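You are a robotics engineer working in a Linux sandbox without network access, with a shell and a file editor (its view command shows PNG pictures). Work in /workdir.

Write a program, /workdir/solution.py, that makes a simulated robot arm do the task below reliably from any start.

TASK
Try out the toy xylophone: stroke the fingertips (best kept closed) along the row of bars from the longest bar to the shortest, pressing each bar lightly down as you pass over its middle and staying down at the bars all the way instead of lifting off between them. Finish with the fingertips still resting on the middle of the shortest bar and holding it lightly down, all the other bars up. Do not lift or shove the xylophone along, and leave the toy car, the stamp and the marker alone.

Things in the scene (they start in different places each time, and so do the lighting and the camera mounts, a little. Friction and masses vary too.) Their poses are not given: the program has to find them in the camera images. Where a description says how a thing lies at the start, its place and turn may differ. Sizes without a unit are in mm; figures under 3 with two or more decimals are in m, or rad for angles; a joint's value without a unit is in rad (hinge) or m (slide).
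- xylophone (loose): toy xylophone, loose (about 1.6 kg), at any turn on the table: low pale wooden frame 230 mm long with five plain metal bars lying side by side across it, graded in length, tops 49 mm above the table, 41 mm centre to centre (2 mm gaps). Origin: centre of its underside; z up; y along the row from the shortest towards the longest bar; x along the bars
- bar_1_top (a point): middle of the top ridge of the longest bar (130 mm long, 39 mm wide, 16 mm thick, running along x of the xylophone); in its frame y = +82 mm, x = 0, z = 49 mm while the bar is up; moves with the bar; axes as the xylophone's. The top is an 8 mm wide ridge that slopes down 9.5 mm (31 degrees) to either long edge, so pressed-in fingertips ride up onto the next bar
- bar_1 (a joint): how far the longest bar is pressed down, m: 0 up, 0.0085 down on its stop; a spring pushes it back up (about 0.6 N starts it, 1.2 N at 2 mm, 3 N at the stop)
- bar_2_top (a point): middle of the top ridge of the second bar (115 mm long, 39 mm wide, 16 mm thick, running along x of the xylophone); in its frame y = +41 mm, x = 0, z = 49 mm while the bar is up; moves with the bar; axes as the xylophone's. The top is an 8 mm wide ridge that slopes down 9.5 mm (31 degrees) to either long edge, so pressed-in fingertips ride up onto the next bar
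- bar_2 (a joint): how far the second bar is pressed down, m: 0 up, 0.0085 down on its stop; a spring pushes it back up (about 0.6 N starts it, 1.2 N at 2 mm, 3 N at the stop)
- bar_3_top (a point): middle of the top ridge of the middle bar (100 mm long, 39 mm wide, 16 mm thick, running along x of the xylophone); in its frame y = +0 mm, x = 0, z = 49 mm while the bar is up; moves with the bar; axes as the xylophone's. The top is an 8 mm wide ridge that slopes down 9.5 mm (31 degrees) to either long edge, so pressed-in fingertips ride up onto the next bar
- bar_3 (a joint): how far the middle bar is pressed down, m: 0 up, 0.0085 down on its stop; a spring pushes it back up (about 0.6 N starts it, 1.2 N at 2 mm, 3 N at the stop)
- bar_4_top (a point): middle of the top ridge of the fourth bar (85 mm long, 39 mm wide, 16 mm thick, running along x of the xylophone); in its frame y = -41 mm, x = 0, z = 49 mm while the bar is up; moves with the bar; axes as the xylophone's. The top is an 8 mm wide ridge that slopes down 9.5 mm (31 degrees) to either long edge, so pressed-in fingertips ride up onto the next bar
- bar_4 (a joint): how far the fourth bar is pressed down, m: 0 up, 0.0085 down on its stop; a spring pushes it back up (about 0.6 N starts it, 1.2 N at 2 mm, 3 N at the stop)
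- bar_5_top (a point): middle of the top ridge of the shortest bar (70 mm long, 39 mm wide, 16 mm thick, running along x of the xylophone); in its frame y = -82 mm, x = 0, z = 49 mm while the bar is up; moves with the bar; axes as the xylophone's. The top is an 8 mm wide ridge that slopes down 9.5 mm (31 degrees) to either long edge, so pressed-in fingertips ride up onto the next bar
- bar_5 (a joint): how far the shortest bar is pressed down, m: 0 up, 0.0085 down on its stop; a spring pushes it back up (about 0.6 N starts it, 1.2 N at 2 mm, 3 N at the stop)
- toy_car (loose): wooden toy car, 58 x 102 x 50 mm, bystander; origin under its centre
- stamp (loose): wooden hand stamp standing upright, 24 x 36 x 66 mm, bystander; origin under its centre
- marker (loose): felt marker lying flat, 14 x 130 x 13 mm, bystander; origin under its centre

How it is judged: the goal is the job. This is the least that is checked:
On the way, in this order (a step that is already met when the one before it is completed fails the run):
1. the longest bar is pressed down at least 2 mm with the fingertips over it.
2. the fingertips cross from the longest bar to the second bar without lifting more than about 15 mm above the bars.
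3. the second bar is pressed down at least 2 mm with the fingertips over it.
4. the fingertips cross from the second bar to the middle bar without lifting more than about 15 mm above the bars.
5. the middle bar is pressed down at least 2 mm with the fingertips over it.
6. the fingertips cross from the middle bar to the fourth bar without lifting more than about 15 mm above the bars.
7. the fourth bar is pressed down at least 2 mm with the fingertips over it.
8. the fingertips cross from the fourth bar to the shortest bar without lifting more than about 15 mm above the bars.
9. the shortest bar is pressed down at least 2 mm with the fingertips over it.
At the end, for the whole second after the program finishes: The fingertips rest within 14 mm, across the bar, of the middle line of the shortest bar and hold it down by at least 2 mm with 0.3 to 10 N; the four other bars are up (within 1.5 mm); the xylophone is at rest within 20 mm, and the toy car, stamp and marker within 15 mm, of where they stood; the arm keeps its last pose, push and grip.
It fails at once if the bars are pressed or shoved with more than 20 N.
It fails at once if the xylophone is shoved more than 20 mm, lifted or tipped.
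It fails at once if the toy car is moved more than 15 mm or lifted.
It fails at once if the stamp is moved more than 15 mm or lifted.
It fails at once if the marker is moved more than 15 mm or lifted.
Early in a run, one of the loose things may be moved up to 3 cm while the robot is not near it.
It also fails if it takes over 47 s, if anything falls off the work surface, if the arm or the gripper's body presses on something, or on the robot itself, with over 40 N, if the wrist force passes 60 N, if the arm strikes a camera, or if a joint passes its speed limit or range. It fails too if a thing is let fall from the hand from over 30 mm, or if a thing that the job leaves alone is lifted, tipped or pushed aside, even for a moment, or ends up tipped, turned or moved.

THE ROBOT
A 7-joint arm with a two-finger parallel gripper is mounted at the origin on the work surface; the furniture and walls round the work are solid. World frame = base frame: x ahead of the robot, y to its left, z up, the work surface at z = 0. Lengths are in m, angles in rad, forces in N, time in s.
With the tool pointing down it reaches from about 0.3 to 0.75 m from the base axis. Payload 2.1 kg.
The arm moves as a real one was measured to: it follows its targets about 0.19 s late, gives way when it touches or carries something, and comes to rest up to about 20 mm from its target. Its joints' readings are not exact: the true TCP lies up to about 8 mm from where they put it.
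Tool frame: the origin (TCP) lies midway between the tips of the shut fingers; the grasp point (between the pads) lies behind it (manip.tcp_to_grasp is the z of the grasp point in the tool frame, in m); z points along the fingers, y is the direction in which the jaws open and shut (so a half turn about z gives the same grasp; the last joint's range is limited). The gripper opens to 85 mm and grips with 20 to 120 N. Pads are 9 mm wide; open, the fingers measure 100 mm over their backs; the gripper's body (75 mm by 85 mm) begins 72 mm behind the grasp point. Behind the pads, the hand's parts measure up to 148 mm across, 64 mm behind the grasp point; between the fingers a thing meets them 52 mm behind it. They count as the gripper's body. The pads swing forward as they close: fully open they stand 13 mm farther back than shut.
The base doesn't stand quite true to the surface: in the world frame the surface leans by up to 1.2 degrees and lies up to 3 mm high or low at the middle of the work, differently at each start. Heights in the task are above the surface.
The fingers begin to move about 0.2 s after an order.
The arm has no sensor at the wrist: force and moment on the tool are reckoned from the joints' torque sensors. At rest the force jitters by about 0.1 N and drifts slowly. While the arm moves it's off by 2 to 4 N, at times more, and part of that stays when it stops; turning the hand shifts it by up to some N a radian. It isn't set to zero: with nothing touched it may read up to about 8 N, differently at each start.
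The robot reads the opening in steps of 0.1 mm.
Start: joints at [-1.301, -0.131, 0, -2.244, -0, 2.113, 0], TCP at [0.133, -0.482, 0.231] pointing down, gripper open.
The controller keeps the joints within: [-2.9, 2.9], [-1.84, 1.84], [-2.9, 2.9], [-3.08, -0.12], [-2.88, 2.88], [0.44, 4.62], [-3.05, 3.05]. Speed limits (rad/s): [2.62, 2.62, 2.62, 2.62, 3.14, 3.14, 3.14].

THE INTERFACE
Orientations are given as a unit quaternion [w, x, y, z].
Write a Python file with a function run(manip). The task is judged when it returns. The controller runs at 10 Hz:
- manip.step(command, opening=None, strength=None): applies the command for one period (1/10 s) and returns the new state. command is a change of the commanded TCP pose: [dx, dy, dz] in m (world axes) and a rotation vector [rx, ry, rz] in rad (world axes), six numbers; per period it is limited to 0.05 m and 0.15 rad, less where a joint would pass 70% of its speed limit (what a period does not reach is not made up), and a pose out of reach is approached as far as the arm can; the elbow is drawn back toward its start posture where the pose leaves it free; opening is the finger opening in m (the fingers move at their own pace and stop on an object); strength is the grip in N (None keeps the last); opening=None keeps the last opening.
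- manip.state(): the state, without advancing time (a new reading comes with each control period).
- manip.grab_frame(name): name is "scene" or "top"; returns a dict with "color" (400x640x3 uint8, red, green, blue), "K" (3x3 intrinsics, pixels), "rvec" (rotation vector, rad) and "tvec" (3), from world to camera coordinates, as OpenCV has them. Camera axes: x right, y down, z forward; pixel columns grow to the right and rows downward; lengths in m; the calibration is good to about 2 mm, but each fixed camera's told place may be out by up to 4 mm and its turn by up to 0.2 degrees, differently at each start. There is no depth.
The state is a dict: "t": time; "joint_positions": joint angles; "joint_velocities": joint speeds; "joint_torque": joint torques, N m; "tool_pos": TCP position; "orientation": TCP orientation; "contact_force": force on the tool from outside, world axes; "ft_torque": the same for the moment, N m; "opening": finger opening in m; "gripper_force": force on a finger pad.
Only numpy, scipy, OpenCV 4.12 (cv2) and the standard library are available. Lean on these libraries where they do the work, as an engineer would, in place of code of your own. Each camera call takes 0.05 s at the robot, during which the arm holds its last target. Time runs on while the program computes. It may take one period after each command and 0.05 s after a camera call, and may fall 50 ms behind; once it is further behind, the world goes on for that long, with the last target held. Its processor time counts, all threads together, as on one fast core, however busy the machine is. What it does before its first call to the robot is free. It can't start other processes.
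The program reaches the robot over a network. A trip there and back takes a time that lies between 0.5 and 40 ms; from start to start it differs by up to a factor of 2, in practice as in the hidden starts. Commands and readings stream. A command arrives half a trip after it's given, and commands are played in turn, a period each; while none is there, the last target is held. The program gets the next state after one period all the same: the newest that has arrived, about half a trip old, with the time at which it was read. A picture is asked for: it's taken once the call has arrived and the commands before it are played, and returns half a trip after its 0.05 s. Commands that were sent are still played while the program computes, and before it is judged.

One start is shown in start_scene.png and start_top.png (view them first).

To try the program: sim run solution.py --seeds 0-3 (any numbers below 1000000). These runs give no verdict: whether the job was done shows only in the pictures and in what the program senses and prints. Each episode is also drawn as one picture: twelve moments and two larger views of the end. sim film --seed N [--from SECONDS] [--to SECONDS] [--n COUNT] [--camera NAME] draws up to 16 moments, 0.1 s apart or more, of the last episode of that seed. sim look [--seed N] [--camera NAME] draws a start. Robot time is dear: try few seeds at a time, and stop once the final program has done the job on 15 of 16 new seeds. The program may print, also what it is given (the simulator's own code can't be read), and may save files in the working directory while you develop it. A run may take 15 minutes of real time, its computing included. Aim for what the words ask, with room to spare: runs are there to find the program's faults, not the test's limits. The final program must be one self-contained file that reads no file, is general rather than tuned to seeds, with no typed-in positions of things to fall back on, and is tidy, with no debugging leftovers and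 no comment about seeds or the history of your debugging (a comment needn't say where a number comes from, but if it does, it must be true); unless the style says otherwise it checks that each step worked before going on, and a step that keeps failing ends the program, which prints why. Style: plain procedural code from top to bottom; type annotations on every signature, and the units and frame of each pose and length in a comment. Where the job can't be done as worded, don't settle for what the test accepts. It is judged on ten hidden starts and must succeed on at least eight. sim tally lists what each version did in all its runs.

View /workdir/start_scene.png

View /workdir/start_top.png

```bash
cd /workdir; ls -la; sim --help; sim run --help; sim look --help; sim film --help; nproc; python3 -V
```

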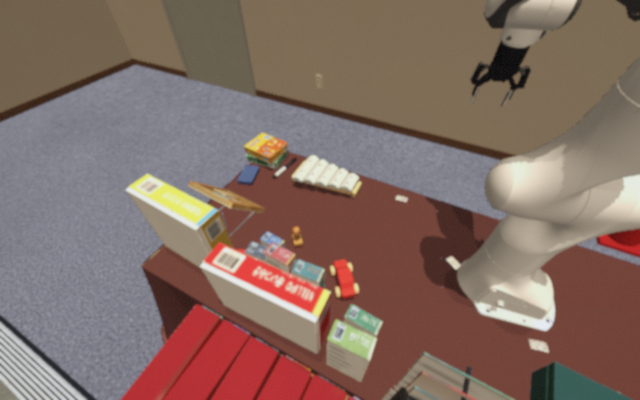

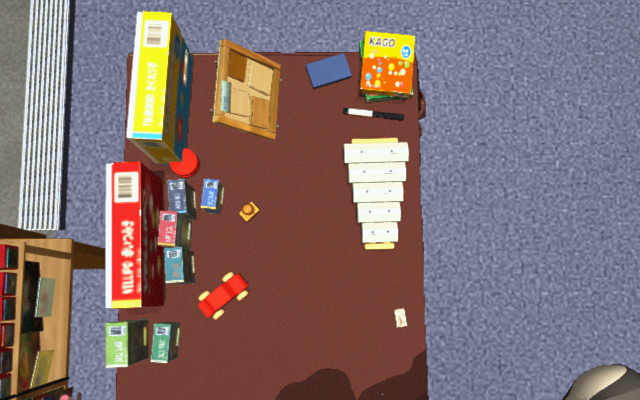

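```text
total 792
drwxr-xr-x  3 agent agent   4096 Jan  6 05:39 .
drwxr-xr-x 23 root  root    4096 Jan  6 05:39 ..
drwxr-xr-x  2 agent agent   4096 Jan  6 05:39 pics
-rw-r--r--  1 agent agent 340872 Jan  1  1970 start_scene.png
-rw-r--r--  1 agent agent 452031 Jan  1  1970 start_top.png
usage: sim [-h] {run,look,film,tally} ...

positional arguments:
  {run,look,film,tally}

options:
  -h, --help            show this help message and exit
usage: sim run [-h] [--seeds SEEDS] [--film] program

positional arguments:
  program

options:
  -h, --help     show this help message and exit
  --seeds SEEDS
  --film
usage: sim look [-h] [--seed SEED] [--camera CAMERA]

options:
  -h, --help       show this help message and exit
  --seed SEED
  --camera CAMERA
usage: sim film [-h] [--seed SEED] [--from START] [--to STOP] [--n N]
                [--camera CAMERA]

options:
  -h, --help       show this help message and exit
  --seed SEED
  --from START
  --to STOP
  --n N
  --camera CAMERA
4
Python 3.13.15
```

```bash
cd /workdir; for s in 0 1 2 3 4 5; do sim look --seed $s --camera top; done; sim look --seed 0; ls pics; sim tally
```

```text
picture: /workdir/pics/look_1.png
picture: /workdir/pics/look_2.png
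picture: /workdir/pics/look_3.png
picture: /workdir/pics/look_4.png
picture: /workdir/pics/look_5.png
picture: /workdir/pics/look_6.png
picture: /workdir/pics/look_7.png
look_1.png
look_2.png
look_3.png
look_4.png
look_5.png
look_6.png
look_7.png
no runs yet
```

```bash
cd /workdir; python3 -c "
import cv2,numpy as np
I=[cv2.imread(f'pics/look_{i}.png') for i in range(1,8)]
print([i.shape for i in I])
cv2.imwrite('m.png',np.vstack([np.hstack(I[0:2]),np.hstack(I[2:4]),np.hstack(I[4:6])]))"
```

View /workdir/m.png

```text
[(400, 640, 3), (400, 640, 3), (400, 640, 3), (400, 640, 3), (400, 640, 3), (400, 640, 3), (400, 640, 3)]
```

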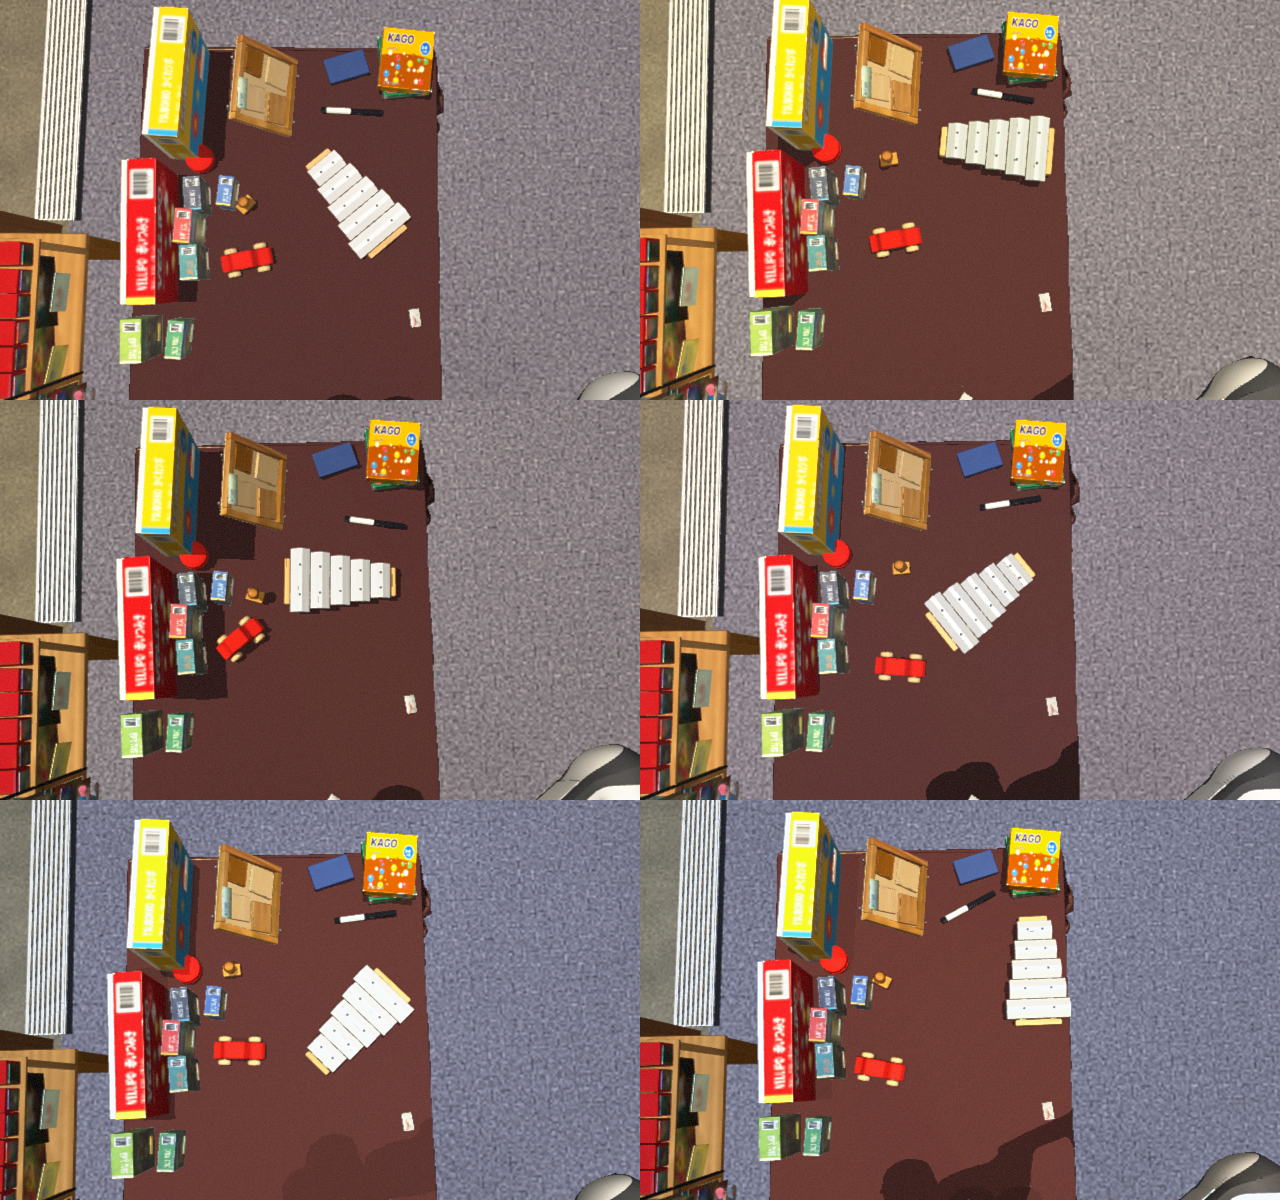

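```bash
cd /workdir; mkdir -p data; cat > probe.py <<'E'
import pickle, time, numpy as np
def run(manip):
    f={n:manip.grab_frame(n) for n in ("top","scene")}
    s=manip.state()
    print(s, manip.tcp_to_grasp, [a for a in dir(manip) if a[0]!='_'])
    for n in f: print(n,f[n]['K'],f[n]['rvec'],f[n]['tvec'], f[n].keys())
    pickle.dump((f,s),open(f'data/p_{time.time_ns()}.pkl','wb'))
E
sim run probe.py --seeds 0-3; ls data
```

```text
seed 0: ran (1.47 s)
  peaks (forces smoothed over 0.04 s; joint_speed as a share of its limit): {'wrist_N': 0.06, 'joint_speed': 0.0}
  printed:
    {'t': 0.1583, 'joint_positions': array([-1.30099854e+00, -1.26036154e-01, -1.83719355e-06, -2.24702567e+00,
            7.08904603e-07,  2.11216660e+00, -2.75807933e-07]), 'joint_velocities': array([-4.90808408e-04,  2.08022424e-04,  1.86965003e-05,  5.06340493e-04,
            1.70302562e-04, -4.82578868e-04,  6.18301830e-04]), 'joint_torque': array([ -1.08483643, -28.47460689,  -1.22858996,  25.55063649,
             0.43128928,   3.16312434,   0.12309692]), 'tool_pos': array([ 0.13272198, -0.47993973,  0.22722296]), 'orientation': array([-0.00267184,  0.79577322, -0.60557866, -0.00351029]), 'contact_force': array([ 1.5512851 ,  1.38163285, -2.33088925]), 'ft_torque': array([ 0.22084124, -0.17762408,  0.0647317 ]), 'gripper_force': 0.0, 'opening': 0.0854} -0.0187 ['PlanningError', 'grab_frame', 'state', 'step', 'tcp_to_grasp']
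    top [[665.53182471   0.         320.32328777]
     [  0.         665.53182471 198.41565644]
     [  0.           0.           1.        ]] [ 2.15570216 -2.14817063  0.12599432] [8.02958038e-05 5.20167914e-01 1.31238904e+00] dict_keys(['color', 'K', 'rvec', 'tvec'])
    scene [[285.83924468   0.         320.25875914]
     [  0.         285.83924468 197.1580555 ]
     [  0.           0.           1.        ]] [ 0.61859123 -2.69716863  1.0414652 ] [0.4241358  0.21234259 0.71136433] dict_keys(['color', 'K', 'rvec', 'tvec'])
seed 1: ran (1.47 s)
  peaks (forces smoothed over 0.04 s; joint_speed as a share of its limit): {'wrist_N': 0.04, 'joint_speed': 0.0}
  printed:
    {'t': 0.15, 'joint_positions': array([-1.30100082e+00, -1.26061044e-01, -1.13516852e-06, -2.24704066e+00,
            5.04725750e-06,  2.11215527e+00, -9.77889082e-07]), 'joint_velocities': array([ 0.00027977, -0.00055247,  0.00014877, -0.00077473,  0.00032268,
           -0.00027539, -0.00047277]), 'joint_torque': array([  1.00049733, -27.98953362,   0.9125735 ,  23.79433848,
             0.73709734,   2.46949052,   0.03878286]), 'tool_pos': array([ 0.13272018, -0.47993276,  0.22722755]), 'orientation': array([-0.00267371,  0.79577227, -0.60557991, -0.00350976]), 'contact_force': array([-0.29405049, -2.70932449, -0.58825471]), 'ft_torque': array([-0.01311008,  0.00457029, -0.0228119 ]), 'gripper_force': 0.0, 'opening': 0.0854} -0.0187 ['PlanningError', 'grab_frame', 'state', 'step', 'tcp_to_grasp']
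    top [[665.53182471   0.         320.32328777]
     [  0.         665.53182471 198.41565644]
     [  0.           0.           1.        ]] [ 2.16110686 -2.20226983  0.10201457] [-0.00843324  0.49011262  1.3268917 ] dict_keys(['color', 'K', 'rvec', 'tvec'])
    scene [[285.83924468   0.         320.25875914]
     [  0.         285.83924468 197.1580555 ]
     [  0.           0.           1.        ]] [ 0.72632463 -2.67802198  1.04308025] [0.45781876 0.23389818 0.71022694] dict_keys(['color', 'K', 'rvec', 'tvec'])
seed 2: ran (1.48 s)
  peaks (forces smoothed over 0.04 s; joint_speed as a share of its limit): {'wrist_N': 0.07, 'joint_speed': 0.0}
  printed:
    {'t': 0.1667, 'joint_positions': array([-1.30099718e+00, -1.26031446e-01,  1.48306697e-06, -2.24702242e+00,
            2.27380990e-06,  2.11216334e+00, -3.21863568e-07]), 'joint_velocities': array([-1.82796481e-04,  1.24382385e-04,  2.45172426e-04,  5.22694212e-04,
           -1.19460161e-04, -2.58873661e-05,  1.18137332e-04]), 'joint_torque': array([ -0.04672378, -28.42495734,  -0.18382767,  25.25302405,
             0.53387162,   2.9203819 ,   0.07725515]), 'tool_pos': array([ 0.13272447, -0.47993896,  0.22722182]), 'orientation': array([-0.00267362,  0.79577439, -0.60557711, -0.00351189]), 'contact_force': array([-0.27692845, -0.15367931, -2.41479227]), 'ft_torque': array([ 0.03685571, -0.18524803,  0.01500479]), 'gripper_force': 0.0, 'opening': 0.0854} -0.0187 ['PlanningError', 'grab_frame', 'state', 'step', 'tcp_to_grasp']
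    top [[665.53182471   0.         320.32328777]
     [  0.         665.53182471 198.41565644]
     [  0.           0.           1.        ]] [ 2.11573811 -2.18051164  0.11523835] [0.00430209 0.50328842 1.33482689] dict_keys(['color', 'K', 'rvec', 'tvec'])
    scene [[285.83924468   0.         320.25875914]
     [  0.         285.83924468 197.1580555 ]
     [  0.           0.           1.        ]] [ 0.69073572 -2.68113983  1.02941326] [0.42237137 0.23130545 0.70905058] dict_keys(['color', 'K', 'rvec', 'tvec'])
seed 3: ran (1.46 s)
  peaks (forces smoothed over 0.04 s; joint_speed as a share of its limit): {'wrist_N': 0.06, 'joint_speed': 0.0}
  printed:
    {'t': 0.15, 'joint_positions': array([-1.30099996e+00, -1.26079988e-01,  2.15644872e-05, -2.24704736e+00,
            7.20468957e-07,  2.11215373e+00,  2.62947743e-06]), 'joint_velocities': array([-2.61032441e-04, -5.05396959e-04, -6.85742096e-04, -7.98973907e-04,
            7.78939931e-05, -6.26614006e-04, -3.45557096e-04]), 'joint_torque': array([ -1.04172728, -26.59399321,  -1.23601402,  23.39740608,
             0.60401525,   2.57952763,   0.09802989]), 'tool_pos': array([ 0.13272988, -0.4799287 ,  0.22723381]), 'orientation': array([-0.00266781,  0.79577896, -0.60557116, -0.00350752]), 'contact_force': array([0.80657152, 0.7579763 , 1.6867369 ]), 'ft_torque': array([-0.02017442, -0.05385385,  0.03582087]), 'gripper_force': 0.0, 'opening': 0.0854} -0.0187 ['PlanningError', 'grab_frame', 'state', 'step', 'tcp_to_grasp']
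    top [[665.53182471   0.         320.32328777]
     [  0.         665.53182471 198.41565644]
     [  0.           0.           1.        ]] [ 2.1357978  -2.1639274   0.12787067] [-0.00276006  0.50008786  1.3246607 ] dict_keys(['color', 'K', 'rvec', 'tvec'])
    scene [[285.83924468   0.         320.25875914]
     [  0.         285.83924468 197.1580555 ]
     [  0.           0.           1.        ]] [ 0.71337762 -2.66398293  1.0414586 ] [0.43191219 0.2300647  0.70837559] dict_keys(['color', 'K', 'rvec', 'tvec'])
4 run
p_1799213997512508698.pkl
p_1799213997781307845.pkl
p_1799213997995882739.pkl
p_1799213998167703592.pkl
```

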